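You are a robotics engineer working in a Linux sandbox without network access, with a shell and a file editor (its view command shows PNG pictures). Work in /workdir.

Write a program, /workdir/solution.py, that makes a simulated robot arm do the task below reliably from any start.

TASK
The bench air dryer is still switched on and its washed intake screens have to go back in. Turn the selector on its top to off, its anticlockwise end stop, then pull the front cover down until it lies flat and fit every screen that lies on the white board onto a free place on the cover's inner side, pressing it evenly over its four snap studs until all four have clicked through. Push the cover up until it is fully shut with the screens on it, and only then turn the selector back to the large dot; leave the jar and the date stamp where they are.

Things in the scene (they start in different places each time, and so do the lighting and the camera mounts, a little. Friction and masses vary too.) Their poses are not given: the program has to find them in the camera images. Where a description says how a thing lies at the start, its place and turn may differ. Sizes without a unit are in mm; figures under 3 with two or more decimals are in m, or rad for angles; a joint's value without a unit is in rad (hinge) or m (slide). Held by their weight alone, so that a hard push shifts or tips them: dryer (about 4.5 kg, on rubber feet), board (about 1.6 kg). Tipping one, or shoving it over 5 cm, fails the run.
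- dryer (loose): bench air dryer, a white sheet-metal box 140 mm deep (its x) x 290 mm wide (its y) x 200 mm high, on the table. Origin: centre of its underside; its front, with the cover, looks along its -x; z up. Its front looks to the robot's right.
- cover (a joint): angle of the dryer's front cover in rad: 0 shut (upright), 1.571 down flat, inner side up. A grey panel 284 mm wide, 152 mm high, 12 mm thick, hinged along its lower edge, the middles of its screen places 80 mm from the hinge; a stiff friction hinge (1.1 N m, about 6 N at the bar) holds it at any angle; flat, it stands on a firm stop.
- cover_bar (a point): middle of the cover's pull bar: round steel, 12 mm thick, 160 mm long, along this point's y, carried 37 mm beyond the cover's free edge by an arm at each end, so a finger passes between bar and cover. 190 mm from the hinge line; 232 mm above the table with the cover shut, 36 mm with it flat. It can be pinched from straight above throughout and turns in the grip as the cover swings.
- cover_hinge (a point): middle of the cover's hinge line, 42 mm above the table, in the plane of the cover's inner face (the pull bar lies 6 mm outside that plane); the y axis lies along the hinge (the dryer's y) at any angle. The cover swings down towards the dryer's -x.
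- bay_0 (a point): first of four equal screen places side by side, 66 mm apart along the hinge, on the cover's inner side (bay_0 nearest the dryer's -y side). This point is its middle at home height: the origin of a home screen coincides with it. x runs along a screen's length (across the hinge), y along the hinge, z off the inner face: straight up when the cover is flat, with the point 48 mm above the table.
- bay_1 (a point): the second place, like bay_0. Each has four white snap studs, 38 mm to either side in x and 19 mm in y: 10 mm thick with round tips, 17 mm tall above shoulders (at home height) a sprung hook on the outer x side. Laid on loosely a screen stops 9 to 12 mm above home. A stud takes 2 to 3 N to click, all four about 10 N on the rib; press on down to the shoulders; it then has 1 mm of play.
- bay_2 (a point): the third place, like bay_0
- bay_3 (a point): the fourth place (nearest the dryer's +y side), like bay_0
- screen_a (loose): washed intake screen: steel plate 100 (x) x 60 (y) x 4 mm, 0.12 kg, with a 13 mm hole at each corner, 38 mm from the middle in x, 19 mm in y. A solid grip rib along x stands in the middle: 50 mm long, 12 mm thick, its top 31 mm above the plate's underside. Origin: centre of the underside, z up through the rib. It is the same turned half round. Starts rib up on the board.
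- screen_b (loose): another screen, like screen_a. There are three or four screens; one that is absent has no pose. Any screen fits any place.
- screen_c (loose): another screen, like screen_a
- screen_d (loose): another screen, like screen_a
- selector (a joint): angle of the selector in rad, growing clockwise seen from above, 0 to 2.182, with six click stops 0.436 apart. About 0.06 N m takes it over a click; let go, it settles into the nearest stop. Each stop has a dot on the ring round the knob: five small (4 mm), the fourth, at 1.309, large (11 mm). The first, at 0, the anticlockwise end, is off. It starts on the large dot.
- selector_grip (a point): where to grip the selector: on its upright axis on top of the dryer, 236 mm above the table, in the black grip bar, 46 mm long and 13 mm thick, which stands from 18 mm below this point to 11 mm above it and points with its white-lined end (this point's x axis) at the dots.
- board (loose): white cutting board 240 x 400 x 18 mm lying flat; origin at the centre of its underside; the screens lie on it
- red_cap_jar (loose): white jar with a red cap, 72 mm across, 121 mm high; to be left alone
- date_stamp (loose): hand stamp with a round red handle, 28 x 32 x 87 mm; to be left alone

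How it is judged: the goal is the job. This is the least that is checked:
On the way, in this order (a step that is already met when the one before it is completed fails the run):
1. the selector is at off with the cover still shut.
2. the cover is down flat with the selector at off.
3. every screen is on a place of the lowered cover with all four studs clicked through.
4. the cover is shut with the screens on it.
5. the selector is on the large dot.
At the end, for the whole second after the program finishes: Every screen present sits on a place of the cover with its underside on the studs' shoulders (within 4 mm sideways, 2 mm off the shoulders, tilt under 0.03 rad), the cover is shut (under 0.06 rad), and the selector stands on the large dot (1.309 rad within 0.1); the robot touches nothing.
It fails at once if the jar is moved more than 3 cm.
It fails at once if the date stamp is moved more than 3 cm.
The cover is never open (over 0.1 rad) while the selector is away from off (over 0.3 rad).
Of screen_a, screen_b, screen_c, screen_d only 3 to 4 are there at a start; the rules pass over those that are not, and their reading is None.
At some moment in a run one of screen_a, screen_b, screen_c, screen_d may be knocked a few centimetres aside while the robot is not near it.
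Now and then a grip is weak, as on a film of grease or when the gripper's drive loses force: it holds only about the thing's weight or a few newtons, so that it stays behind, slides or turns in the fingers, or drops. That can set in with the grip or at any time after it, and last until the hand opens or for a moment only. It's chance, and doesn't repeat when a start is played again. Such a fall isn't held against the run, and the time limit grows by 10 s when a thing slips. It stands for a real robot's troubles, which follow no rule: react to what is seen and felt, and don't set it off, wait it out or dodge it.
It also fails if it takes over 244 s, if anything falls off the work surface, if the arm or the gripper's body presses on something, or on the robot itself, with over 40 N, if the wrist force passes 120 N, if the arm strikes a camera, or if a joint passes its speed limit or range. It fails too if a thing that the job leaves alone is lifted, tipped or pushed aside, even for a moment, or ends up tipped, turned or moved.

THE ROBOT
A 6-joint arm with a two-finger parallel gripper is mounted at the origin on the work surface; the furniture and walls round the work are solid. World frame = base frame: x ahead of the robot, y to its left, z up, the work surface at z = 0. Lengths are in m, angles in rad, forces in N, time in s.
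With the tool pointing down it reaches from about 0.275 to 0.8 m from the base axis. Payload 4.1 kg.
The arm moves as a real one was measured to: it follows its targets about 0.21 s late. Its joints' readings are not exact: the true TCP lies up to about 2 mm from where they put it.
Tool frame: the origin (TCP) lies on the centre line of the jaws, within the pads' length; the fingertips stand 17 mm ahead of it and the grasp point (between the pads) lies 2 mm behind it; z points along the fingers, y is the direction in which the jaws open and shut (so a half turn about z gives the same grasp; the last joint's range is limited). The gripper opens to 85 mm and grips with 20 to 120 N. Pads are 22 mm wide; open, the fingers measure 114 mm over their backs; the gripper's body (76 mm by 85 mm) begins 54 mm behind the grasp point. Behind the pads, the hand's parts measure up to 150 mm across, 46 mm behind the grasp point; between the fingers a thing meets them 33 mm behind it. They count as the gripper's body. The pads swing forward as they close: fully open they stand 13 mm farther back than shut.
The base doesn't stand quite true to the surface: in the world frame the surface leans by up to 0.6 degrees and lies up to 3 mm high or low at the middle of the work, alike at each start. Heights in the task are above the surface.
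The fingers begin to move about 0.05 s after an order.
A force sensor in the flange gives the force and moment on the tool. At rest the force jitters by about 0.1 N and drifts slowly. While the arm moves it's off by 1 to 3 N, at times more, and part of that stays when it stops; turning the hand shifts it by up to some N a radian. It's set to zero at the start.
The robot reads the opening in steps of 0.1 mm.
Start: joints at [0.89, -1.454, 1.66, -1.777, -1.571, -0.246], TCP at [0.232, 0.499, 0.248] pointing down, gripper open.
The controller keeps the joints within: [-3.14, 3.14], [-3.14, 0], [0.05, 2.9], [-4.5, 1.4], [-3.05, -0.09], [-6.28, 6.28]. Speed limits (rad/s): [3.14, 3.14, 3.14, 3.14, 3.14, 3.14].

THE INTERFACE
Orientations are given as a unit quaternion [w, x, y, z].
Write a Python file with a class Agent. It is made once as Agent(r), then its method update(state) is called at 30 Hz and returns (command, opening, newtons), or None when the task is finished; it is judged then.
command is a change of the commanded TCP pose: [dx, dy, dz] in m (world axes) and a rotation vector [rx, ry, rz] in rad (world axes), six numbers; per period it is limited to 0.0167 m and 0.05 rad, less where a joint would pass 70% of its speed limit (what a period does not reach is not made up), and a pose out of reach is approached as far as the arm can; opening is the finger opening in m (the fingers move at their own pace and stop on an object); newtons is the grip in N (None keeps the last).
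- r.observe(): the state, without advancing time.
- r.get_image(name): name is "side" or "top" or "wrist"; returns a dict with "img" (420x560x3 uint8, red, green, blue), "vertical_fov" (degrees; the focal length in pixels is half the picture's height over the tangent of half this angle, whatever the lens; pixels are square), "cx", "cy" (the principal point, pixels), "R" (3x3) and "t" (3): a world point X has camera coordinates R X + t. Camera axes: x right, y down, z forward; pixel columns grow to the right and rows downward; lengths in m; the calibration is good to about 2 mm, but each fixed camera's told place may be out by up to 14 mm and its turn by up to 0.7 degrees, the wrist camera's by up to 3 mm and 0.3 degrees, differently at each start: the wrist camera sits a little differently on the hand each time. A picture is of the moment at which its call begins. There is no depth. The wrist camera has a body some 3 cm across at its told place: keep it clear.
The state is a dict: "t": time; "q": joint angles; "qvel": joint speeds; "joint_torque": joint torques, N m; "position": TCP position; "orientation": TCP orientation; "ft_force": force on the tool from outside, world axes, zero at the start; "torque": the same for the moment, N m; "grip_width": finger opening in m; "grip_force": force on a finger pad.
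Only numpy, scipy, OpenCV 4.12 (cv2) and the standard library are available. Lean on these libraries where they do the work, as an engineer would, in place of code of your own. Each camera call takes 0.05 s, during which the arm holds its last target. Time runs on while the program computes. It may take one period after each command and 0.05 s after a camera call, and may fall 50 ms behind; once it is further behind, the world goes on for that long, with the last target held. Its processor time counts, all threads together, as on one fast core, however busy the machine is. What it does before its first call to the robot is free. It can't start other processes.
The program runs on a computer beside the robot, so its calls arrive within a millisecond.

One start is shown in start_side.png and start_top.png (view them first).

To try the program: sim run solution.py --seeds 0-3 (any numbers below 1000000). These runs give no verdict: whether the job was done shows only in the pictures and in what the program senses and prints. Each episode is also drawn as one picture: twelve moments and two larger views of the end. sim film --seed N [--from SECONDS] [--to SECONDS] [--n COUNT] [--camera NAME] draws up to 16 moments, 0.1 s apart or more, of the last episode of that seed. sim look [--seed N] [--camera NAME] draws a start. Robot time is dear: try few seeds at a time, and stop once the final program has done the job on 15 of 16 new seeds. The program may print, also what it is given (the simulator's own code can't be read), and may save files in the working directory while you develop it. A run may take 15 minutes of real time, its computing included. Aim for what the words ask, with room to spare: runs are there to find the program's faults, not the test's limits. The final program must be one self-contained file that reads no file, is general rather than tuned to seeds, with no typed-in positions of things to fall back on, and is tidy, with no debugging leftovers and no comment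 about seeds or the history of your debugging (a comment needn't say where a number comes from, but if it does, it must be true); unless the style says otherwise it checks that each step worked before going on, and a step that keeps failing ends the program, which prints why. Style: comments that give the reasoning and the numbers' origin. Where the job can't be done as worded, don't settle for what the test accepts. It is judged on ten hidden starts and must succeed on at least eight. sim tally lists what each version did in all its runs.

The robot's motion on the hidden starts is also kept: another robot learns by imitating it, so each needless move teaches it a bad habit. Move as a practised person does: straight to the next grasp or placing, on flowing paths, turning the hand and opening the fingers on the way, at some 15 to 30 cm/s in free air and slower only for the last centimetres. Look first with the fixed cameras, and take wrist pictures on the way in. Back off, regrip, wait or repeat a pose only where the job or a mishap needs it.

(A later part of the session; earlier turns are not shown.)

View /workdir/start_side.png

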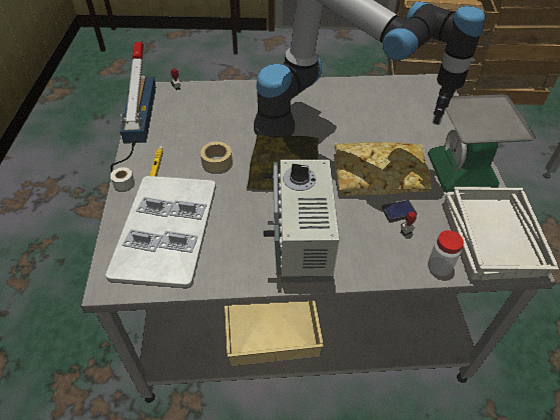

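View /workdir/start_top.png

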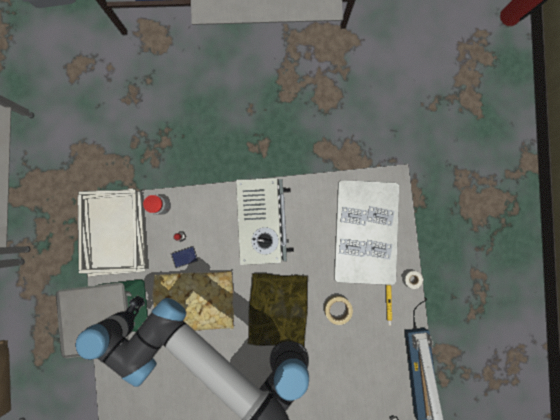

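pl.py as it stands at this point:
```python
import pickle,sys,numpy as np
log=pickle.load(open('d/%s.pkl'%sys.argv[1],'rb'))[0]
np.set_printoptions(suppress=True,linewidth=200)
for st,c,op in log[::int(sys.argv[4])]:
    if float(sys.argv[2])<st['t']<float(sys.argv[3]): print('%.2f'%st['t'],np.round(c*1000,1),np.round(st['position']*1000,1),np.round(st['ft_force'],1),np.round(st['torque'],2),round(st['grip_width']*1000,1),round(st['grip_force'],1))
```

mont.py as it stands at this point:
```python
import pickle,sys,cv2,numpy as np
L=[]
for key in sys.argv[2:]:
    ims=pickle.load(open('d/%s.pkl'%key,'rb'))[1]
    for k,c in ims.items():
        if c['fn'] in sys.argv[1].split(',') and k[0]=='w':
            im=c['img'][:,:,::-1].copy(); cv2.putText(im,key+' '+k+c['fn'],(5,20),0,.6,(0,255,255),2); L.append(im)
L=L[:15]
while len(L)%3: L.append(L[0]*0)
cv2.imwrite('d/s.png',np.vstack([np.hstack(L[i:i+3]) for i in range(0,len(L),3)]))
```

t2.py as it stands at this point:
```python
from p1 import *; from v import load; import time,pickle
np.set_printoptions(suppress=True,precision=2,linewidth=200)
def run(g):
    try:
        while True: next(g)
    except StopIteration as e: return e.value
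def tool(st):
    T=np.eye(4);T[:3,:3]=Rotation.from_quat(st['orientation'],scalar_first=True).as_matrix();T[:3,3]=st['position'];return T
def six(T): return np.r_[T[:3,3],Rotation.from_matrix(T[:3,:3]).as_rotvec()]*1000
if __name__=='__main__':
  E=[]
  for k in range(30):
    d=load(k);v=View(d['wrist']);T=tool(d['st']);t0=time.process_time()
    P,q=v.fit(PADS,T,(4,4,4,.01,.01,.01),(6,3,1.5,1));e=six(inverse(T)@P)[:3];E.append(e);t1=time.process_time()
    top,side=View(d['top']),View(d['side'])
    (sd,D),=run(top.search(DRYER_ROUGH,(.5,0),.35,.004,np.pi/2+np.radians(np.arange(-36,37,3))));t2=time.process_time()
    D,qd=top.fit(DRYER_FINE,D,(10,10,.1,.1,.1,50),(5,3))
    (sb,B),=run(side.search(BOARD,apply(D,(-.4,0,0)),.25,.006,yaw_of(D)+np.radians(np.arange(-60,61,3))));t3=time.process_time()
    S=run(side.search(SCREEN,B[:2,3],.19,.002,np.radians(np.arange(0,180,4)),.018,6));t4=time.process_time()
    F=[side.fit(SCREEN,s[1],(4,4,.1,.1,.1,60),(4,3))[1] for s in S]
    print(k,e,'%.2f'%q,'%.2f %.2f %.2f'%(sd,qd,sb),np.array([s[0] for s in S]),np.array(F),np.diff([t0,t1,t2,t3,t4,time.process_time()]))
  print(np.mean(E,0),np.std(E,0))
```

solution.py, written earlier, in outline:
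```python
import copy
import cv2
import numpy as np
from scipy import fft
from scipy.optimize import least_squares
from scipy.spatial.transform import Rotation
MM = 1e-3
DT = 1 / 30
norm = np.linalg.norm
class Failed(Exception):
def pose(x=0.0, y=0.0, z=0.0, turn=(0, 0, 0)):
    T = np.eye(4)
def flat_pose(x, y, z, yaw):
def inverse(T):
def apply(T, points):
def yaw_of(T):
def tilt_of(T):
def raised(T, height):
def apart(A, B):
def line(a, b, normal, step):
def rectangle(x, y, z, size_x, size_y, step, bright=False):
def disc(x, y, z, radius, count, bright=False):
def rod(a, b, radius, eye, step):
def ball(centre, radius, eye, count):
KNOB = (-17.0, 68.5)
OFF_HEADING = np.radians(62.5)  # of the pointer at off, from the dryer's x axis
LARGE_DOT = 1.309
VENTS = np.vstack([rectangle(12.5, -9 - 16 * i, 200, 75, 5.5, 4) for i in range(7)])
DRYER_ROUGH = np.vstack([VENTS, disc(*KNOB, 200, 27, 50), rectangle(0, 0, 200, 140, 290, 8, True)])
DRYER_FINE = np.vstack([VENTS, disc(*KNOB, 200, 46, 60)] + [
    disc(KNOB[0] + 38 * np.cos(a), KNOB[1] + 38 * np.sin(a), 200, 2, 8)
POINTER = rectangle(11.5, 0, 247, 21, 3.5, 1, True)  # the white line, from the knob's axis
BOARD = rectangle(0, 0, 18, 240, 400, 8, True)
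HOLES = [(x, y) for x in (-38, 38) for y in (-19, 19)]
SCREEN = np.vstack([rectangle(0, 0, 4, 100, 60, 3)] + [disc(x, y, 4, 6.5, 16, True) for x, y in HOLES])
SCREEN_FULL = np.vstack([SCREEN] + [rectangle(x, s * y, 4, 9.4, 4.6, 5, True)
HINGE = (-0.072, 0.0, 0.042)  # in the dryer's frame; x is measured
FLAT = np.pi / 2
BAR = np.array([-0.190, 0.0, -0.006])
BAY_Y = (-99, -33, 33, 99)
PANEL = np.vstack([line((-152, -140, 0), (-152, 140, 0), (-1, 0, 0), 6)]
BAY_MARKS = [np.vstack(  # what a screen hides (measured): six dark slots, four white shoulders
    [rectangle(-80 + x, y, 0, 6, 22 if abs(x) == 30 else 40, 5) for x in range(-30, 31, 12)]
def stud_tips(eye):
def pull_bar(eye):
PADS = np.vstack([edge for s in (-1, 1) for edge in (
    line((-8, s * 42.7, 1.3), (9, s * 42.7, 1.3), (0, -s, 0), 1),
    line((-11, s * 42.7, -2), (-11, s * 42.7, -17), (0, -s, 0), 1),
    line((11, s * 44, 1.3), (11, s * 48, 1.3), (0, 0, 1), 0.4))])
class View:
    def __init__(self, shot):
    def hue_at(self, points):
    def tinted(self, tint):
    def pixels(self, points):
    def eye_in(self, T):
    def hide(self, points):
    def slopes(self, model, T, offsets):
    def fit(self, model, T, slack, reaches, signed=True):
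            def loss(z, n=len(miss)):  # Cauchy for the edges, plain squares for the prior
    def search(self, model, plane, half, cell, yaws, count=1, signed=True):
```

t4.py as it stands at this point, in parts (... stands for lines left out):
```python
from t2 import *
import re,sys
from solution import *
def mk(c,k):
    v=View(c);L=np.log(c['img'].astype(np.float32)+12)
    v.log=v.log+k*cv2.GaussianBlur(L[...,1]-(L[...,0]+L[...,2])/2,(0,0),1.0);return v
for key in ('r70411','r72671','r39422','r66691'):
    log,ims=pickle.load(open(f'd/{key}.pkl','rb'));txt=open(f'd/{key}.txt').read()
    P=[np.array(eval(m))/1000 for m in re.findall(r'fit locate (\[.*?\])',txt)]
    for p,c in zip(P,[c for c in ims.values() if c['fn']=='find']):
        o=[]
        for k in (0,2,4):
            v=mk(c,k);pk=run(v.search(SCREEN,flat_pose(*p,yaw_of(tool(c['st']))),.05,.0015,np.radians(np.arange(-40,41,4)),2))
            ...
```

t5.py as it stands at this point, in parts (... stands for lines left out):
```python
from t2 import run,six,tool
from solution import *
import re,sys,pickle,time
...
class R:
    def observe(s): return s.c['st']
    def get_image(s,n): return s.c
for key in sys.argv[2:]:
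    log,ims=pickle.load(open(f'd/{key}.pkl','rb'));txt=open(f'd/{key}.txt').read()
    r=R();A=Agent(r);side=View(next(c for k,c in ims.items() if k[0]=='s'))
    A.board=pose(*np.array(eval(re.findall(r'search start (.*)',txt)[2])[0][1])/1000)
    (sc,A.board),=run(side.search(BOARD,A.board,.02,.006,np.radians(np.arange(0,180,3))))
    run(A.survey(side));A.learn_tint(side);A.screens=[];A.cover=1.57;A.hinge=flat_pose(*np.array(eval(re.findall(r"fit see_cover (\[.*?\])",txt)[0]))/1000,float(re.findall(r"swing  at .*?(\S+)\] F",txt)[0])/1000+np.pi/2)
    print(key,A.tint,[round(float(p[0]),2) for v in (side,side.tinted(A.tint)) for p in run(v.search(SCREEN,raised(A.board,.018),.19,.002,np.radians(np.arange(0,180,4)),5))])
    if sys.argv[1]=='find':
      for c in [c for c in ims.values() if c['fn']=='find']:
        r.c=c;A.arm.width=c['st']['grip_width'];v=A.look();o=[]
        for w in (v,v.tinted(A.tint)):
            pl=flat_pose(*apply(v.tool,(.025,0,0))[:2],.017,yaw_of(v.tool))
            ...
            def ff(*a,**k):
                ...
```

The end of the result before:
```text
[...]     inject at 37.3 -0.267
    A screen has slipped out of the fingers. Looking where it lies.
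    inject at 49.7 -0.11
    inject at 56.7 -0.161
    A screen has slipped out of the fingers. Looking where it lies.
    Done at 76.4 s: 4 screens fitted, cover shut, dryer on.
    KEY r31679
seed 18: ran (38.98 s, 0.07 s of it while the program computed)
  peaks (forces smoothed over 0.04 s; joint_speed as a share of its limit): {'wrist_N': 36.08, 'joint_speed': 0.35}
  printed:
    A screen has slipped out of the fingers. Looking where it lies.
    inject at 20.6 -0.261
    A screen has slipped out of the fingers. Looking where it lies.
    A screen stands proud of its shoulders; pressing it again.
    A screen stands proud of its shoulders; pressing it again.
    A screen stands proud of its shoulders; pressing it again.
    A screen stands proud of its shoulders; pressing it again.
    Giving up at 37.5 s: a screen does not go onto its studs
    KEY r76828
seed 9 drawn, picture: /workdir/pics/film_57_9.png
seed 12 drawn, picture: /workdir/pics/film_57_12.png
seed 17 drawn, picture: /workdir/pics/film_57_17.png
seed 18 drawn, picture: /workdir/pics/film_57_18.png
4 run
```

```bash
cd /workdir; awk '$1>11 && $1<30' d/r76828.txt | grep -v "spot_screen\|try_out" | cut -c1-200; python3 pl.py r76828 25.5 28.5 2;python3 mont.py carry,fit_screen,hunt,find r76828; for k in r89488 r15896 r31679; do echo $k;grep -E "fit (hunt|see_fitted|see_held)" d/$k.txt | cut -c1-150; done
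```

View /workdir/d/s.png

```text
11.31 == open_cover/move_cover/release  at [526.2, -81.4, 45.6, 1.4, -0.3, 45.5] F [-2.0, 5.7, 8.5] w 10.7 cover 1.548
11.44 == open_cover/move_cover  at [526.0, -81.7, 44.1, 0.6, 0.2, 45.2] F [-0.2, 0.3, 0.2] w 21.6 cover 1.548
11.74 == open_cover/move_cover/_see_cover/see_cover  at [526.1, -81.5, 58.1, 1.8, 0.9, 45.4] F [0.3, 1.6, -1.7] w 33.9 cover 1.548
11.82 fit see_cover [517.1, 108.4, 41.0] d=[0.8, 2.9, 0.8, 0.4, -22.7, -5.1] agree 0.58
11.82 COVER expected 1.548 seen 1.546
11.82 == fit_screens/find/survey  at [526.4, -81.6, 71.6, 1.6, 0.2, 45.4] F [-0.0, 0.4, 0.0] w 33.9 cover 1.571
12.11 search survey [(0.87, [561.9, -386.7, 15.6]), (0.84, [443.1, -272.7, 15.6]), (0.82, [574.7, -283.3, 15.6]), (0.65, [408.0, -410.7, 15.6]), (0.5, [389.8, -138.9, 15.6]), (0.38, [436.4, -192.1, 15
12.11 == fit_screens/find  at [526.9, -84.9, 107.9, 1.4, -0.3, 28.3] F [0.5, 0.9, 0.2] w 33.9 cover 1.571
13.88 == fit_screens/find/locate  at [420.0, -381.7, 146.2, -0.1, -0.1, -1549.9] F [-0.4, 0.4, -0.2] w 33.9 cover 1.571
13.96 search locate [(0.59, [401.5, -414.3, 15.6])]
13.96 fit locate [400.4, -414.0, 16.5] d=[0.3, 1.0, 0.9, 0.1, -0.1, -43.8] agree 0.48
13.96 == fit_screens/fit_screen/pick/reach  at [416.8, -389.7, 144.1, -0.3, -0.3, -1592.4] F [-0.5, 0.3, -0.0] w 33.9 cover 1.571
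15.03 == fit_screens/fit_screen/pick/grip  at [400.5, -413.9, 45.5, 0.3, 0.1, -1680.0] F [-0.1, 0.1, 0.1] w 33.9 cover 1.571
15.36 == fit_screens/fit_screen/carry  at [400.6, -414.2, 43.9, -0.6, -0.4, -1680.1] F [0.2, 1.2, 6.0] w 11.0 cover 1.571
15.79 == fit_screens/fit_screen/recover/hunt  at [400.7, -414.1, 79.8, 0.5, 0.2, -1680.0] F [0.8, -0.5, -0.6] w 2.5 cover 1.571
17.04 == fit_screens/fit_screen/recover/hunt  at [399.5, -394.1, 188.2, 0.1, 0.0, -1526.0] F [0.2, -0.1, -0.1] w 85.0 cover 1.571
17.57 fit hunt [400.4, -413.6, 17.7] d=[-0.3, 0.1, -1.1, 5.0, -0.1, -2.7] agree 0.88
17.57 == fit_screens/fit_screen/pick/reach  at [400.4, -408.7, 153.1, -0.0, -0.0, -1635.9] F [-0.5, 1.2, 0.3] w 33.9 cover 1.571
18.66 == fit_screens/fit_screen/pick/grip  at [400.6, -414.4, 46.6, 0.3, 0.1, -1682.1] F [0.1, -0.0, 0.2] w 33.9 cover 1.571
18.99 == fit_screens/fit_screen/carry  at [400.7, -414.6, 45.1, -0.6, -0.4, -1682.1] F [-0.4, 1.1, 5.0] w 11.0 cover 1.571
20.96 == fit_screens/fit_screen/recover/hunt  at [419.3, -55.6, 122.4, 0.0, -0.1, -1554.3] F [-1.9, -0.1, 0.6] w 4.2 cover 1.571
25.54 == fit_screens/fit_screen/recover/hunt  at [413.9, -128.1, 188.3, 0.1, -0.0, -1526.0] F [0.2, 0.5, -0.4] w 85.0 cover 1.571
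26.21 fit hunt [382.5, -94.0, 0.5] d=[0.2, -0.2, 0.7, 7.8, 14.3, -0.3] agree 0.62
26.21 == fit_screens/fit_screen/pick/reach  at [388.3, -100.4, 133.0, 0.1, 0.0, -1687.1] F [-0.5, 0.9, 1.0] w 33.9 cover 1.571
27.26 == fit_screens/fit_screen/pick/grip  at [382.6, -93.5, 29.9, 0.2, 0.2, -1724.2] F [-0.2, 0.3, 0.0] w 33.9 cover 1.571
27.59 == fit_screens/fit_screen/carry  at [382.9, -93.7, 28.0, -0.6, -1.0, -1724.2] F [-1.3, 1.6, 11.3] w 10.9 cover 1.571
29.02 fit see_held [415.8, 1.1, 92.7] d=[0.3, -0.0, -0.5, -0.0, 13.4, -0.3] agree 0.88
29.02 fit see_places [518.8, 110.2, 35.0] d=[1.7, -1.8, -5.3, 0.1, -7.3, -3.2] agree 0.52
29.02 == fit_screens/fit_screen/press  at [415.8, 1.9, 120.2, 0.0, -0.2, -1559.2] F [0.3, 1.0, -1.3] w 10.9 cover 1.571
25.51 [  413.9  -128.1   188.3 -1526. ] [ 413.9 -128.1  188.3] [ 0.   0.3 -0.3] [-0.   -0.   -0.21] 85.0 0.0
25.57 [  412.5  -126.6   185.7 -1534.3] [ 413.9 -128.1  188.3] [ 0.1  0.2 -0.3] [-0.01 -0.   -0.22] 85.0 0.0
25.64 [  409.4  -123.3   179.6 -1553.9] [ 413.8 -128.   188.2] [ 0.1  0.5 -0.2] [-0.02 -0.04 -0.22] 79.5 0.0
25.71 [  404.5  -118.    170.1 -1584.5] [ 413.3 -127.4  187.1] [0.4 0.2 1.2] [-0.03 -0.04 -0.21] 70.5 0.0
25.77 [  398.2  -111.3   157.9 -1623.8] [ 412.  -126.   184.4] [0.8 0.2 1.6] [-0.05 -0.07 -0.22] 61.0 0.0
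25.84 [  392.8  -105.5   147.4 -1657.5] [ 409.3 -123.1  179.1] [ 0.5 -0.   1.2] [-0.05 -0.07 -0.21] 51.2 0.0
25.91 [  388.6  -101.    139.3 -1683.7] [ 405.4 -118.8  171.3] [ 0.3 -1.2  0.6] [-0.03 -0.03 -0.22] 40.9 0.0
25.98 [  385.9   -98.1   132.5 -1700.3] [ 400.8 -113.9  162.2] [-0.   0.  -0.7] [ 0.   -0.03 -0.21] 34.2 0.0
26.04 [  384.9   -97.1   124.7 -1706.3] [ 396.2 -108.9  153.3] [-0.8  0.1  0.7] [ 0.04  0.   -0.21] 33.9 0.0
26.11 [  384.    -96.1   117.  -1712.2] [ 392.3 -104.8  145. ] [-1.4 -0.2  0.4] [ 0.05  0.01 -0.21] 33.9 0.0
26.18 [  383.    -95.    109.2 -1718.2] [ 389.4 -101.6  137. ] [-0.9  0.1  0.4] [ 0.04  0.   -0.22] 33.9 0.0
26.29 [  382.4   -94.2    97.8 -1722.3] [386.  -98.1 123.4] [-0.5  0.4  0.3] [ 0.03  0.   -0.21] 33.9 0.0
26.36 [  382.5   -94.     84.1 -1723. ] [384.8 -96.8 117. ] [ 0.3 -0.1  0.6] [ 0.   -0.   -0.21] 33.9 0.0
26.43 [  382.5   -93.7    73.9 -1723.6] [384.1 -95.9 109.5] [ 0.9 -0.1  0.6] [ 0.01 -0.01 -0.22] 33.9 0.0
26.49 [  382.5   -93.7    65.9 -1723.7] [383.7 -95.3 100. ] [-0.5  0.8 -0.1] [ 0.01 -0.01 -0.2 ] 33.9 0.0
26.56 [  382.6   -93.6    57.9 -1723.9] [383.4 -94.8  90. ] [-0.8 -0.4 -0.8] [ 0.   -0.01 -0.21] 33.9 0.0
26.62 [  382.6   -93.6    49.9 -1724. ] [383.1 -94.4  80.4] [-1.1 -0.6  0.6] [ 0.01 -0.03 -0.21] 33.9 0.0
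26.69 [  382.6   -93.5    43.6 -1724.1] [383.1 -94.2  71.5] [-0.  -0.6 -0.3] [ 0.   -0.02 -0.2 ] 33.9 0.0
26.76 [  382.6   -93.5    40.2 -1724.2] [383. -94.  63.] [1.1 0.1 0.5] [ 0.   -0.05 -0.2 ] 33.9 0.0
26.82 [  382.6   -93.5    36.9 -1724.2] [382.9 -93.9  55.4] [ 1.4  0.3 -0.5] [-0.   -0.01 -0.21] 33.9 0.0
26.89 [  382.6   -93.5    33.6 -1724.2] [382.8 -93.8  49.2] [ 1.7  0.6 -0.5] [ 0.   -0.03 -0.2 ] 33.9 0.0
26.96 [  382.6   -93.5    30.2 -1724.2] [382.7 -93.7  44.2] [ 1.   0.3 -0. ] [ 0.   -0.03 -0.2 ] 33.9 0.0
27.02 [  382.6   -93.5    28.2 -1724.2] [382.7 -93.6  39.9] [0.2 0.8 0.3] [-0.   -0.03 -0.2 ] 33.9 0.0
27.09 [  382.6   -93.5    27.5 -1724.2] [382.6 -93.6  36.1] [0.3 0.3 0. ] [-0.01 -0.02 -0.2 ] 33.9 0.0
27.16 [  382.6   -93.5    27.5 -1724.2] [382.6 -93.5  32.9] [ 0.7  0.6 -0.3] [ 0.   -0.02 -0.22] 33.9 0.0
27.23 [  382.6   -93.5    27.5 -1724.2] [382.6 -93.5  30.7] [ 0.8  0.2 -0.9] [-0.01 -0.01 -0.2 ] 33.9 0.0
27.29 [  382.6   -93.5    27.5 -1724.2] [382.6 -93.5  29.4] [-0.2  0.   0.7] [ 0.01 -0.02 -0.21] 33.9 0.0
27.36 [  382.6   -93.5    27.5 -1724.2] [382.6 -93.5  28.5] [-0.3 -0.   0.4] [-0.   -0.01 -0.2 ] 28.1 0.0
27.43 [  382.6   -93.5    27.5 -1724.2] [382.6 -93.5  28. ] [0.6 0.2 0.6] [-0.   -0.03 -0.22] 18.3 0.0
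27.49 [  382.6   -93.5    27.6 -1724.2] [382.8 -93.7  28. ] [0.7 0.5 7.3] [ 0.14 -0.02 -0.21] 10.9 52.1
27.56 [  382.6   -93.5    27.8 -1724.2] [382.9 -93.7  28. ] [-1.3  1.4 11. ] [ 0.36  0.6  -0.2 ] 10.9 52.5
27.62 [  382.6   -94.5    29.6 -1724.2] [382.9 -93.7  28. ] [-1.   1.1 10.8] [ 0.33  0.56 -0.22] 10.9 52.4
27.69 [  382.8   -97.8    30.  -1724.2] [382.8 -93.7  28.1] [ 0.9 -0.4  2.4] [-0.03 -0.08 -0.21] 10.9 51.2
27.76 [  382.9  -101.2    30.3 -1724.2] [382.6 -94.   28.4] [ 0.1  0.4 -0.2] [ 0.05 -0.   -0.2 ] 10.9 50.8
27.82 [  383.   -104.2    31.9 -1724.2] [382.6 -95.3  28.9] [ 0.8  0.6 -0.8] [ 0.04 -0.01 -0.2 ] 10.9 50.8
27.89 [  383.1  -106.1    38.2 -1724.2] [382.7 -97.4  29.5] [ 1.1  1.4 -0.9] [ 0.01 -0.02 -0.2 ] 10.9 50.8
27.96 [  383.2  -107.2    49.3 -1724.2] [382.8 -99.9  30.5] [ 0.2  1.3 -1.9] [-0.01 -0.   -0.18] 10.9 50.8
28.02 [  383.2  -107.3    65.1 -1724.2] [ 382.8 -102.2   33.3] [ 0.6  0.5 -2.1] [-0.02 -0.   -0.19] 10.9 50.8
28.09 [  383.2  -106.7    83.3 -1724.2] [ 382.9 -104.2   39. ] [-0.1 -0.1 -2.2] [-0.03 -0.01 -0.21] 10.9 50.8
28.16 [  383.1  -106.2    98.5 -1724.2] [ 383.1 -105.6   48.5] [-0.1  0.3 -2.1] [-0.04 -0.   -0.21] 10.9 50.8
28.23 [  384.   -102.9   110.9 -1719.8] [ 383.5 -106.4   61.1] [-0.1 -0.4 -1.2] [-0.04 -0.01 -0.22] 10.9 50.8
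28.29 [  385.9   -96.    120.4 -1709.7] [ 383.9 -106.6   75.1] [ 0.3 -0.2 -1. ] [-0.06  0.01 -0.21] 10.9 50.8
28.36 [  388.9   -85.7   126.8 -1694.3] [ 384.4 -105.5   88.9] [ 0.1 -0.3 -1. ] [-0.11  0.02 -0.2 ] 10.9 50.8
28.43 [  392.9   -72.3   129.6 -1673.9] [ 385.3 -102.2  101.2] [ 0.2 -1.  -0.7] [-0.13  0.03 -0.2 ] 10.9 50.8
28.49 [  397.8   -55.9   128.8 -1648.8] [387.  -96.3 111.3] [-0.2 -1.  -0.5] [-0.14  0.03 -0.21] 10.9 50.8
r89488
19.70 fit hunt [444.3, -74.8, -0.1] d=[0.8, -0.0, -0.9, -1.5, -4.2, -0.2] agree 0.70
22.32 fit see_held [456.1, 39.3, 93.2] d=[0.0, 0.2, -0.2, -0.0, -0.4, 0.4] agree 0.82
24.37 fit see_fitted [456.9, 63.7, 48.1] d=[0.2, 0.5, 1.7, -3.3, 0.0, 0.1] agree 0.84
24.37 fit see_fitted [456.8, 63.6, 51.6] d=[0.3, 0.3, -3.8, -5.6, 44.1, 0.4] agree 0.55
29.82 fit see_held [515.2, 54.1, 91.2] d=[-0.5, -0.2, -0.8, -0.0, -22.3, -0.5] agree 0.30
29.82 fit see_held [515.1, 53.2, 86.4] d=[0.3, -0.5, 0.5, -0.0, -2.0, -0.4] agree 0.24
29.82 fit see_held [515.3, 52.5, 78.6] d=[1.0, -0.3, -1.4, 0.0, 8.7, 0.2] agree 0.24
29.90 fit see_held [515.8, 51.3, 92.9] d=[-0.8, 0.0, 0.8, 0.0, -6.4, -0.1] agree 0.32
29.90 fit see_held [515.3, 50.5, 86.4] d=[-0.1, -0.6, 0.2, -0.0, -6.7, -0.6] agree 0.31
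29.90 fit see_held [515.1, 49.6, 80.9] d=[0.8, -0.9, 0.7, 0.0, -2.7, -0.6] agree 0.32
29.93 fit see_held [514.9, 56.7, 92.1] d=[0.0, -0.1, -0.0, 0.0, -17.3, 0.3] agree 0.35
29.93 fit see_held [514.9, 56.4, 86.0] d=[0.4, -0.1, -0.1, 0.0, 2.8, -0.3] agree 0.23
29.93 fit see_held [514.8, 56.4, 79.3] d=[0.5, -0.3, -0.8, 0.0, 6.6, 0.2] agree 0.30
29.97 fit see_held [516.7, 46.9, 92.6] d=[0.1, 0.2, -0.2, -0.0, -7.1, 0.3] agree 0.32
29.97 fit see_held [516.2, 46.3, 87.3] d=[0.8, -0.3, 0.3, -0.0, 4.4, -0.2] agree 0.33
29.97 fit see_held [515.5, 47.0, 81.7] d=[0.1, -0.9, 0.9, 0.0, 5.4, -0.5] agree 0.35
30.00 fit see_held [514.4, 59.7, 92.0] d=[0.7, -0.2, -0.6, -0.0, -13.7, -0.3] agree 0.34
30.00 fit see_held [514.3, 60.1, 87.4] d=[-0.0, -0.2, 0.7, -0.0, -3.4, -0.3] agree 0.23
30.00 fit see_held [514.4, 60.0, 80.9] d=[0.1, -0.1, 0.2, 0.0, 0.8, 0.1] agree 0.29
30.03 fit see_held [517.2, 43.8, 93.8] d=[-0.6, 0.3, -0.0, -0.1, -11.3, 0.0] agree 0.32
30.03 fit see_held [516.8, 43.6, 88.7] d=[-0.2, -0.1, 0.7, 0.0, 14.0, 0.5] agree 0.30
30.03 fit see_held [516.6, 42.6, 81.7] d=[0.4, -0.5, -0.5, -0.1, -5.5, 0.1] agree 0.31
30.07 fit see_held [514.0, 63.0, 93.4] d=[1.2, -0.1, -0.3, -0.0, 5.3, -0.3] agree 0.26
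30.07 fit see_held [513.8, 64.1, 88.8] d=[-0.4, -0.1, 0.6, 0.0, 1.0, -0.1] agree 0.30
30.07 fit see_held [513.2, 63.5, 82.9] d=[0.1, -0.8, 0.9, 0.0, 3.7, -0.8] agree 0.32
32.95 fit hunt [513.3, 13.9, 55.9] d=[-0.6, -0.5, 0.4, 2.7, 6.3, -3.6] agree 0.87
36.07 fit see_held [517.3, 55.7, 90.3] d=[-0.1, 0.1, -0.8, -0.0, 3.5, 0.4] agree 0.80
37.98 fit see_fitted [522.3, 74.2, 47.8] d=[0.2, 0.5, 1.9, -6.6, 3.1, 0.3] agree 0.85
37.98 fit see_fitted [522.2, 74.2, 52.2] d=[0.2, 0.4, -2.7, -1.0, 70.4, 0.9] agree 0.55
45.05 fit hunt [579.0, -112.5, -0.1] d=[-0.0, 1.1, -0.7, -3.4, 11.7, 0.5] agree 0.71
47.87 fit see_held [586.6, 64.6, 92.3] d=[-0.0, 0.3, 0.1, 0.0, 6.1, 0.9] agree 0.81
49.85 fit see_fitted [587.5, 84.4, 47.9] d=[0.3, 0.5, 1.7, -1.6, 1.6, 0.7] agree 0.89
49.85 fit see_fitted [587.3, 84.4, 51.7] d=[0.2, 0.3, -3.5, -12.4, 53.5, 2.0] agree 0.57
55.10 fit see_held [640.8, 78.8, 90.9] d=[0.3, -0.3, -1.0, -0.0, -17.8, -0.5] agree 0.36
55.10 fit see_held [641.1, 79.4, 85.9] d=[-0.3, 0.1, -0.0, 0.0, -26.6, 0.1] agree 0.34
55.10 fit see_held [641.4, 79.8, 79.7] d=[-0.7, 0.5, -0.2, 0.0, 3.0, 0.7] agree 0.25
55.18 fit see_held [641.2, 76.9, 92.6] d=[-0.9, -0.1, 0.6, 0.0, 11.2, -0.1] agree 0.39
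55.18 fit see_held [641.3, 76.0, 86.0] d=[-0.2, -0.1, -0.0, -0.0, 1.4, -0.1] agree 0.31
55.18 fit see_held [642.2, 74.3, 78.8] d=[1.5, 0.5, -1.4, -0.0, 3.3, 0.1] agree 0.37
55.22 fit see_held [640.5, 82.4, 92.4] d=[-0.2, -0.1, 0.3, -0.0, 22.9, -0.0] agree 0.37
55.22 fit see_held [640.8, 82.8, 86.4] d=[-0.5, 0.3, 0.3, -0.0, 4.7, 0.3] agree 0.27
55.22 fit see_held [641.2, 83.1, 80.1] d=[-0.7, 0.7, -0.0, -0.0, -1.0, 0.5] agree 0.34
55.25 fit see_held [641.9, 72.6, 92.1] d=[-0.3, -0.1, -0.6, -0.0, -0.3, -0.3] agree 0.33
55.25 fit see_held [642.0, 70.9, 86.9] d=[1.6, -0.2, -0.3, -0.0, 27.2, -0.2] agree 0.35
55.25 fit see_held [642.3, 71.5, 80.0] d=[0.8, 0.2, -0.9, -0.0, 9.9, -0.2] agree 0.41
55.28 fit see_held [639.9, 86.4, 93.2] d=[-0.8, -0.1, 0.2, 0.0, -6.2, 0.4] agree 0.34
55.28 fit see_held [640.4, 85.4, 86.4] d=[0.4, 0.2, -0.3, 0.0, -0.7, 0.2] agree 0.37
55.28 fit see_held [640.5, 85.7, 80.9] d=[-0.0, 0.4, 0.2, -0.0, -0.4, 0.0] agree 0.32
55.32 fit see_held [642.2, 69.8, 93.9] d=[-1.1, -0.1, 0.3, -0.0, -0.6, -0.3] agree 0.32
55.32 fit see_held [642.4, 68.5, 87.9] d=[0.1, -0.1, -0.2, -0.0, 8.1, -0.2] agree 0.36
55.32 fit see_held [642.9, 67.6, 82.1] d=[1.0, 0.2, -0.4, -0.0, 21.8, 0.5] agree 0.38
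55.35 fit see_held [639.4, 90.3, 94.5] d=[-0.9, -0.1, 0.2, -0.0, -11.8, -0.1] agree 0.40
55.35 fit see_held [639.4, 90.0, 88.0] d=[-0.5, -0.1, -0.2, 0.0, 3.7, -0.3] agree 0.32
55.35 fit see_held [639.7, 88.6, 80.0] d=[1.6, 0.0, -1.5, -0.0, -7.0, -0.4] agree 0.35
58.53 fit hunt [638.9, 68.2, 59.3] d=[-1.2, 0.4, 1.8, 11.6, 9.7, -1.8] agree 0.80
60.65 fit see_held [646.0, 75.9, 95.0] d=[0.4, 0.4, 0.3, 0.1, -17.2, 2.0] agree 0.82
63.37 fit see_fitted [653.2, 95.1, 47.7] d=[-0.7, 0.4, -0.3, 1.8, -5.6, 4.9] agree 0.79
63.37 fit see_fitted [652.3, 93.6, 54.8] d=[0.6, -0.7, -2.2, 2.6, 45.3, 1.9] agree 0.49
r15896
19.03 fit hunt [540.4, -39.8, 50.1] d=[-0.4, -0.1, -0.1, -0.2, -24.9, 2.9] agree 0.83
21.35 fit see_held [535.0, 12.1, 92.6] d=[0.4, 0.0, -1.4, -0.0, 8.1, -0.0] agree 0.88
23.57 fit see_fitted [531.7, 36.4, 47.6] d=[-0.2, 0.6, 0.2, -4.7, -3.6, -0.3] agree 0.82
23.57 fit see_fitted [531.5, 36.3, 52.0] d=[-0.2, 0.3, -4.4, -16.3, 53.1, 2.9] agree 0.55
28.88 fit see_held [464.3, 3.7, 92.0] d=[-0.7, -0.3, 0.2, 0.0, -4.6, -0.3] agree 0.39
28.88 fit see_held [464.8, 2.2, 87.1] d=[0.8, -0.0, 1.3, 0.0, -3.7, -0.4] agree 0.22
28.88 fit see_held [464.6, 2.4, 80.9] d=[0.6, -0.2, 1.1, 0.0, -6.5, -0.7] agree 0.28
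28.97 fit see_held [464.7, 1.6, 91.2] d=[-2.0, -0.2, -0.5, 0.0, -6.0, -0.0] agree 0.33
28.97 fit see_held [465.4, -1.2, 87.2] d=[1.1, 0.2, 1.1, 0.0, -7.1, -0.1] agree 0.31
28.97 fit see_held [464.8, -0.9, 81.0] d=[0.7, -0.4, 0.9, 0.0, 16.4, -0.7] agree 0.29
29.00 fit see_held [464.2, 5.4, 92.5] d=[0.8, -0.3, 0.6, 0.0, -16.5, -0.1] agree 0.37
29.00 fit see_held [464.4, 6.7, 86.7] d=[-0.6, 0.1, 0.6, 0.0, -14.3, -0.3] agree 0.33
29.00 fit see_held [464.5, 5.7, 79.5] d=[0.6, 0.1, -0.4, 0.0, 1.9, -0.4] agree 0.27
29.03 fit see_held [465.5, -3.6, 91.7] d=[-0.3, -0.0, -0.9, -0.0, 22.9, 0.2] agree 0.29
29.03 fit see_held [465.8, -4.0, 86.5] d=[0.3, 0.2, -0.3, -0.1, 3.2, -0.5] agree 0.31
29.03 fit see_held [465.7, -5.4, 81.0] d=[1.9, -0.1, -0.1, -0.0, 9.2, -0.2] agree 0.33
29.07 fit see_held [463.8, 9.8, 93.9] d=[-0.5, -0.1, 1.2, -0.0, -4.9, -0.5] agree 0.28
29.07 fit see_held [464.0, 9.9, 86.9] d=[-0.4, 0.1, 0.1, 0.0, -0.4, -0.1] agree 0.29
29.07 fit see_held [464.4, 9.3, 79.4] d=[0.7, 0.4, -1.1, -0.0, -13.3, -0.2] agree 0.35
29.10 fit see_held [466.2, -6.8, 93.8] d=[-0.7, 0.3, 0.1, -0.0, -29.1, 0.1] agree 0.34
29.10 fit see_held [466.1, -7.2, 87.9] d=[-0.2, 0.2, 0.1, -0.0, 0.2, -0.3] agree 0.32
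29.10 fit see_held [466.2, -7.9, 82.1] d=[0.5, 0.1, -0.0, 0.0, -5.7, 0.5] agree 0.33
29.13 fit see_held [463.9, 13.8, 94.1] d=[-0.3, 0.4, 0.0, 0.0, -6.2, 0.3] agree 0.27
29.13 fit see_held [464.2, 13.6, 88.6] d=[-0.3, 0.7, 0.6, -0.0, 8.4, 0.6] agree 0.29
29.13 fit see_held [463.7, 13.4, 82.0] d=[-0.0, 0.2, 0.1, 0.0, 4.7, 0.2] agree 0.28
31.75 fit hunt [428.3, -126.9, 0.6] d=[1.1, 0.5, -0.9, 0.0, 7.6, -0.9] agree 0.82
34.50 fit see_held [461.6, 7.9, 92.0] d=[0.4, 0.1, -0.5, 0.0, -2.0, 0.1] agree 0.88
36.68 fit see_fitted [465.6, 28.3, 47.7] d=[-0.1, 0.5, -0.1, -7.1, -3.5, -0.7] agree 0.80
36.68 fit see_fitted [465.8, 27.9, 53.7] d=[0.3, 0.7, -3.0, -4.5, 38.3, 1.8] agree 0.49
41.40 fit see_held [594.5, 21.7, 93.8] d=[1.2, 0.2, 2.1, 0.0, 4.6, 0.6] agree 0.84
43.65 fit see_fitted [597.9, 45.4, 47.6] d=[-1.8, 1.0, 0.7, -12.1, -50.4, -0.5] agree 0.73
43.65 fit see_fitted [597.9, 45.0, 50.7] d=[-1.4, 0.9, -5.3, -30.3, -1.9, -1.4] agree 0.62
50.78 fit hunt [567.2, -136.2, 0.8] d=[-0.6, 0.1, -0.3, -8.1, 3.9, 0.3] agree 0.78
53.63 fit see_held [653.1, 30.8, 91.4] d=[0.8, 0.5, -0.8, 0.0, 3.3, 0.4] agree 0.85
55.82 fit see_fitted [662.8, 52.3, 47.3] d=[-0.1, 0.5, 0.6, -2.5, -3.2, -1.0] agree 0.79
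55.82 fit see_fitted [661.7, 51.5, 54.9] d=[0.6, -0.7, -0.9, -16.9, 37.9, -1.3] agree 0.49
r31679
28.96 fit hunt [452.4, -113.1, 30.5] d=[-0.2, -0.3, 0.1, 1.1, 13.8, -1.2] agree 0.77
31.61 fit see_held [461.2, -10.1, 91.2] d=[0.1, -0.0, -0.6, -0.0, -8.4, -0.2] agree 0.79
33.59 fit see_fitted [462.2, 11.2, 47.5] d=[0.0, 0.7, 1.1, -2.9, -0.2, 1.1] agree 0.82
33.59 fit see_fitted [462.0, 11.1, 50.2] d=[0.1, 0.5, -5.2, -5.1, 40.6, 3.6] agree 0.59
41.09 fit hunt [549.1, -126.9, 32.1] d=[-0.3, -0.6, -0.6, -26.4, 22.7, -0.0] agree 0.67
43.91 fit see_held [532.0, -3.8, 91.8] d=[-0.0, 0.8, 0.4, 0.0, -1.1, 0.7] agree 0.77
45.76 fit see_fitted [527.1, 16.1, 47.4] d=[0.1, 0.0, 1.1, -8.5, 0.5, -2.1] agree 0.83
45.76 fit see_fitted [527.0, 16.1, 51.1] d=[0.1, -0.1, -4.2, -7.5, 50.1, -0.8] agree 0.56
49.77 fit see_held [596.5, 1.4, 93.7] d=[0.6, 0.0, 1.7, 0.0, 0.4, -0.1] agree 0.77
52.36 fit see_fitted [593.5, 22.6, 48.1] d=[-1.3, 0.8, 1.5, 7.9, -14.8, 8.1] agree 0.74
52.36 fit see_fitted [592.5, 21.6, 54.5] d=[-0.3, -0.3, -1.1, -10.3, 4.7, 3.3] agree 0.49
60.02 fit hunt [562.6, -57.3, 42.6] d=[-1.4, -0.6, -0.2, -15.8, -0.3, 6.5] agree 0.81
63.38 fit see_held [639.8, 11.1, 90.8] d=[0.2, 0.1, -1.0, -0.0, 0.6, -0.1] agree 0.78
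65.49 fit see_fitted [658.4, 30.3, 47.2] d=[0.0, 0.4, 0.9, -5.5, -1.8, -0.3] agree 0.82
65.49 fit see_fitted [657.6, 29.7, 52.4] d=[0.6, -0.3, -2.9, -8.0, 26.4, -1.7] agree 0.46
```

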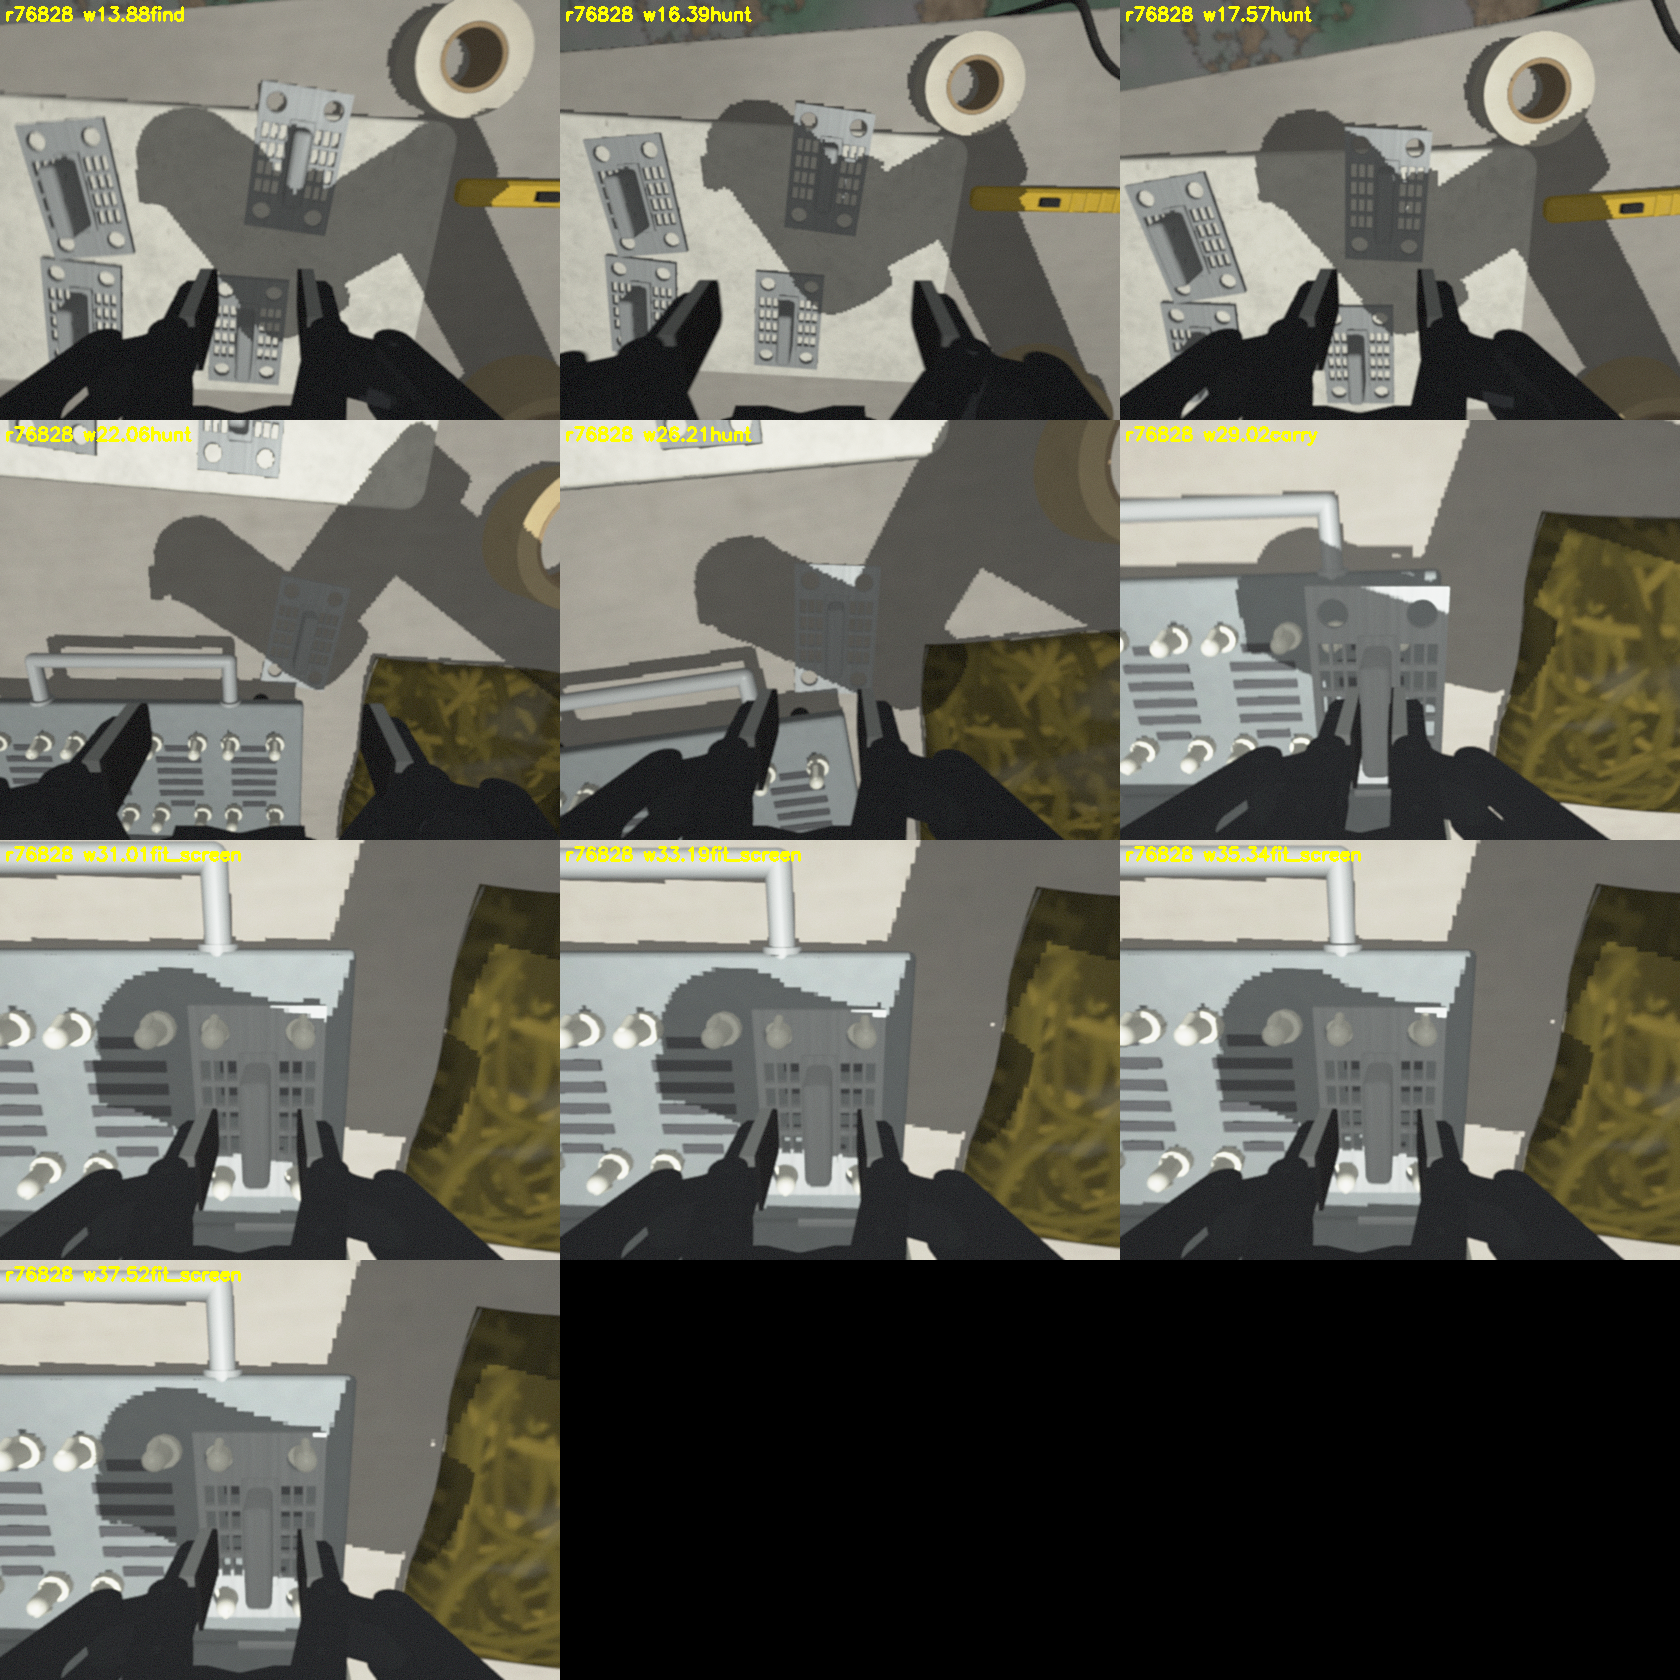

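```bash
cd /workdir; cat > t6.py <<'E'
from t2 import run,six,tool
from solution import *
import re,sys,pickle,time
np.set_printoptions(suppress=True,precision=1,linewidth=200)
class R:
    def observe(s): return s.c['st']
    def get_image(s,n): return s.c
def cases(key):
    log,ims=pickle.load(open(f'd/{key}.pkl','rb'));txt=open(f'd/{key}.txt').read()
    r=R();A=Agent(r);c=ims['w0.00'];T=tool(c['st'])
    P,_=View(c).fit(PADS,T,(4,4,4,.01,.01,.01),(6,3,1.5,1));A.mount_error=(inverse(T)@P)[:3,3]
    g=lambda n:[(float(t),np.array(eval(p))/1000) for t,p in re.findall(r'(\S+) fit %s (\[.*?\])'%n,txt)]
    yaw=float(re.findall(r"swing  at .*?(\S+)\] F",txt)[0])/1000+np.pi/2
    t0=g('see_cover')[0][0];D=flat_pose(*[p for t,p in g('see_dryer') if t<t0][-1],yaw);H=D@pose(*HINGE)
    F=g('see_fitted')[::2];bay=lambda p:int(np.argmin(abs(np.array(BAY_Y)-apply(inverse(H),p)[1]*1000)))
    for k,c in ims.items():
        if c['fn']=='carry':
            t=c['st']['t'];nx=[p for u,p in F if t<u<t+3.5]
            if not nx: continue
            r.c=c;A.arm.width=c['st']['grip_width'];A.dryer=D;A.hinge=H.copy();A.fitted=list({bay(p) for u,p in F if u<t});v=A.look()
            v.hide(apply(v.tool@DOWN@pose(z=-.027),corners((-52,52),(-32,32),(0,4))))
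            yield k,A,v,c,bay(nx[0]),nx[0]
if __name__=='__main__':
  L=[]
  for key in sys.argv[1:]:
    for k,A,v,c,i,truth in cases(key):
        H=A.hinge.copy();eye=v.eye_in(H);o=[]
        free=[m for j,m in enumerate(BAY_MARKS) if j not in A.fitted]
        for m,sg in ((A.cover_model(v,H),False),(np.vstack(free+[stud_tips(eye)]),True)):
            T,a=v.fit(m,H,(3,3,2,4,8,8),(3.5,2,1.2),signed=sg);o.append('%s %.2f'%((apply(T,(-.08,BAY_Y[i]*MM,.006))-truth)*1000,a))
        print(key,k,len(A.fitted),'prior',(A.bay(i)[:3,3]-truth)*1000,'|',' | '.join(o))
        if len(L)<2 and not A.fitted:
            H[:3,3]+=truth-A.bay(i)[:3,3];im=cv2.resize(c['img'][:,:,::-1],None,fx=1.8,fy=1.8)
            for u in v.pixels(apply(H,A.cover_model(v,H)[:,:3])): cv2.circle(im,tuple(((u+.5)*1.8-.5).round().astype(int)),1,(0,0,255),-1)
            L.append(im)
  cv2.imwrite('d/o.png',np.hstack(L))
E
python3 t6.py r76828 r89488 r15896 r31679 r70411 r72671 r39422 r66691
```

View /workdir/d/o.png

```text
r76828 w29.02 0 prior [ 0.9 -3.3  4.5] | [ 1.1 -0.3 -1.5] 0.52 | [-0.2 -2.3  4.5] 0.16
r89488 w22.32 0 prior [ 4.2 -1.7 -1.6] | [ 1.5  0.4 -1.1] 0.65 | [ 4.7  0.8 -1. ] 0.56
r89488 w36.07 1 prior [ 3.8 -0.6 -1.3] | [ 0.7  0.5 -2.2] 0.52 | [ 2.2  0.4 -1.2] 0.62
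r89488 w47.87 2 prior [ 3.5  0.7 -1.4] | [ 2.8  0.6 -1.9] 0.54 | [ 3.3  0.7 -1.5] 0.46
r89488 w60.65 3 prior [ 2.8  1.5 -1.2] | [ 1.4 -0.3 -1.6] 0.39 | [ 2.9  1.5 -1.1] 0.26
r15896 w21.35 0 prior [ 2.9  0.1 -1.4] | [-0.5 -0.2 -0.2] 0.71 | [-0.3  0.2 -0.8] 0.84
r15896 w34.50 1 prior [ 3.5 -0.3 -1.5] | [ 0.6 -0.1 -0.8] 0.81 | [ 0.8  1.  -1.6] 0.71
r15896 w41.40 2 prior [ 2.1 -0.4 -1.4] | [-0.3 -1.7 -0.7] 0.68 | [-0.2 -0.8 -1.8] 0.66
r15896 w53.63 3 prior [ 2.7  1.2 -1.1] | [ 0.3 -0.4 -2.8] 0.53 | [ 1.1  0.5 -0.6] 0.31
r31679 w31.61 0 prior [ 2.1 -1.2 -1.4] | [-0.6  0.1 -1. ] 0.78 | [-0.4  0.7 -1.7] 0.82
r31679 w43.91 1 prior [ 2.9 -0.1 -1.3] | [ 0.1  0.2 -1.1] 0.77 | [ 0.3  0.6 -1.4] 0.78
r31679 w49.77 2 prior [ 2.3 -0.6 -2. ] | [-0.5 -1.3 -1.5] 0.69 | [-0.6 -1.2 -1.6] 0.63
r31679 w63.38 3 prior [ 3.1 -2.3 -1.1] | [-0.1 -0.1 -2. ] 0.73 | [ 1.5 -2.4 -0.7] 0.28
r70411 w18.92 0 prior [ 1.  -2.2 -1.3] | [-0.7 -0.6 -0.6] 0.74 | [-0.7 -0.6 -0.5] 0.85
r70411 w27.78 1 prior [ 0.8 -3.4 -1.4] | [-0.7 -0.8 -0.8] 0.74 | [-0.2 -0.6 -1.2] 0.78
r70411 w34.43 2 prior [ 0.7 -0.9 -0.9] | [-0.6 -0.7 -0.2] 0.62 | [-0.5 -0.4 -0.3] 0.64
r70411 w42.93 3 prior [ 0.7 -0.5 -0.8] | [-0.9 -1.5 -0.8] 0.65 | [-0.4 -0.1 -0.5] 0.38
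r72671 w24.18 0 prior [ 2.2 -0.7 -3.6] | [-0.7  2.  -2.6] 0.74 | [-0.2  2.7 -3.5] 0.73
r72671 w30.90 1 prior [ 2.2  0.9 -3. ] | [-0.5  0.6 -1.7] 0.62 | [-0.5  0.8 -2. ] 0.65
r72671 w37.42 2 prior [ 1.6  0.8 -3.6] | [-0.3  1.7 -3.7] 0.72 | [ 0.1  1.3 -3.8] 0.68
r72671 w43.83 3 prior [ 1.6  2.4 -2.8] | [ 2.8  0.6 -3.8] 0.50 | [-0.4  2.6 -2. ] 0.26
r39422 w16.43 0 prior [ 2.6 -0.7 -1.7] | [-0.7  0.8 -1.1] 0.83 | [-0.5  1.2 -1.5] 0.82
r39422 w24.43 1 prior [ 1.9  0.9 -1.3] | [-1.4  1.1 -0.9] 0.78 | [-1.1  1.6 -1.5] 0.77
r39422 w30.68 2 prior [ 2.   1.6 -1. ] | [-0.9  0.9 -0.7] 0.75 | [-1.   1.  -0.5] 0.67
r66691 w32.03 0 prior [-0.3 -1.1 -1.6] | [-0.8 -1.3 -5.1] 0.51 | [-1.7  2.3 -0.9] 0.72
r66691 w38.02 1 prior [ 0.8 -1.2 -0.2] | [-0.  -0.5  0.2] 0.68 | [-0.1 -0.5  0.2] 0.74
r66691 w44.10 2 prior [-0.3 -1.2 -0.7] | [-1.2  1.  -0.5] 0.70 | [-1.2  1.1 -0.5] 0.71
```

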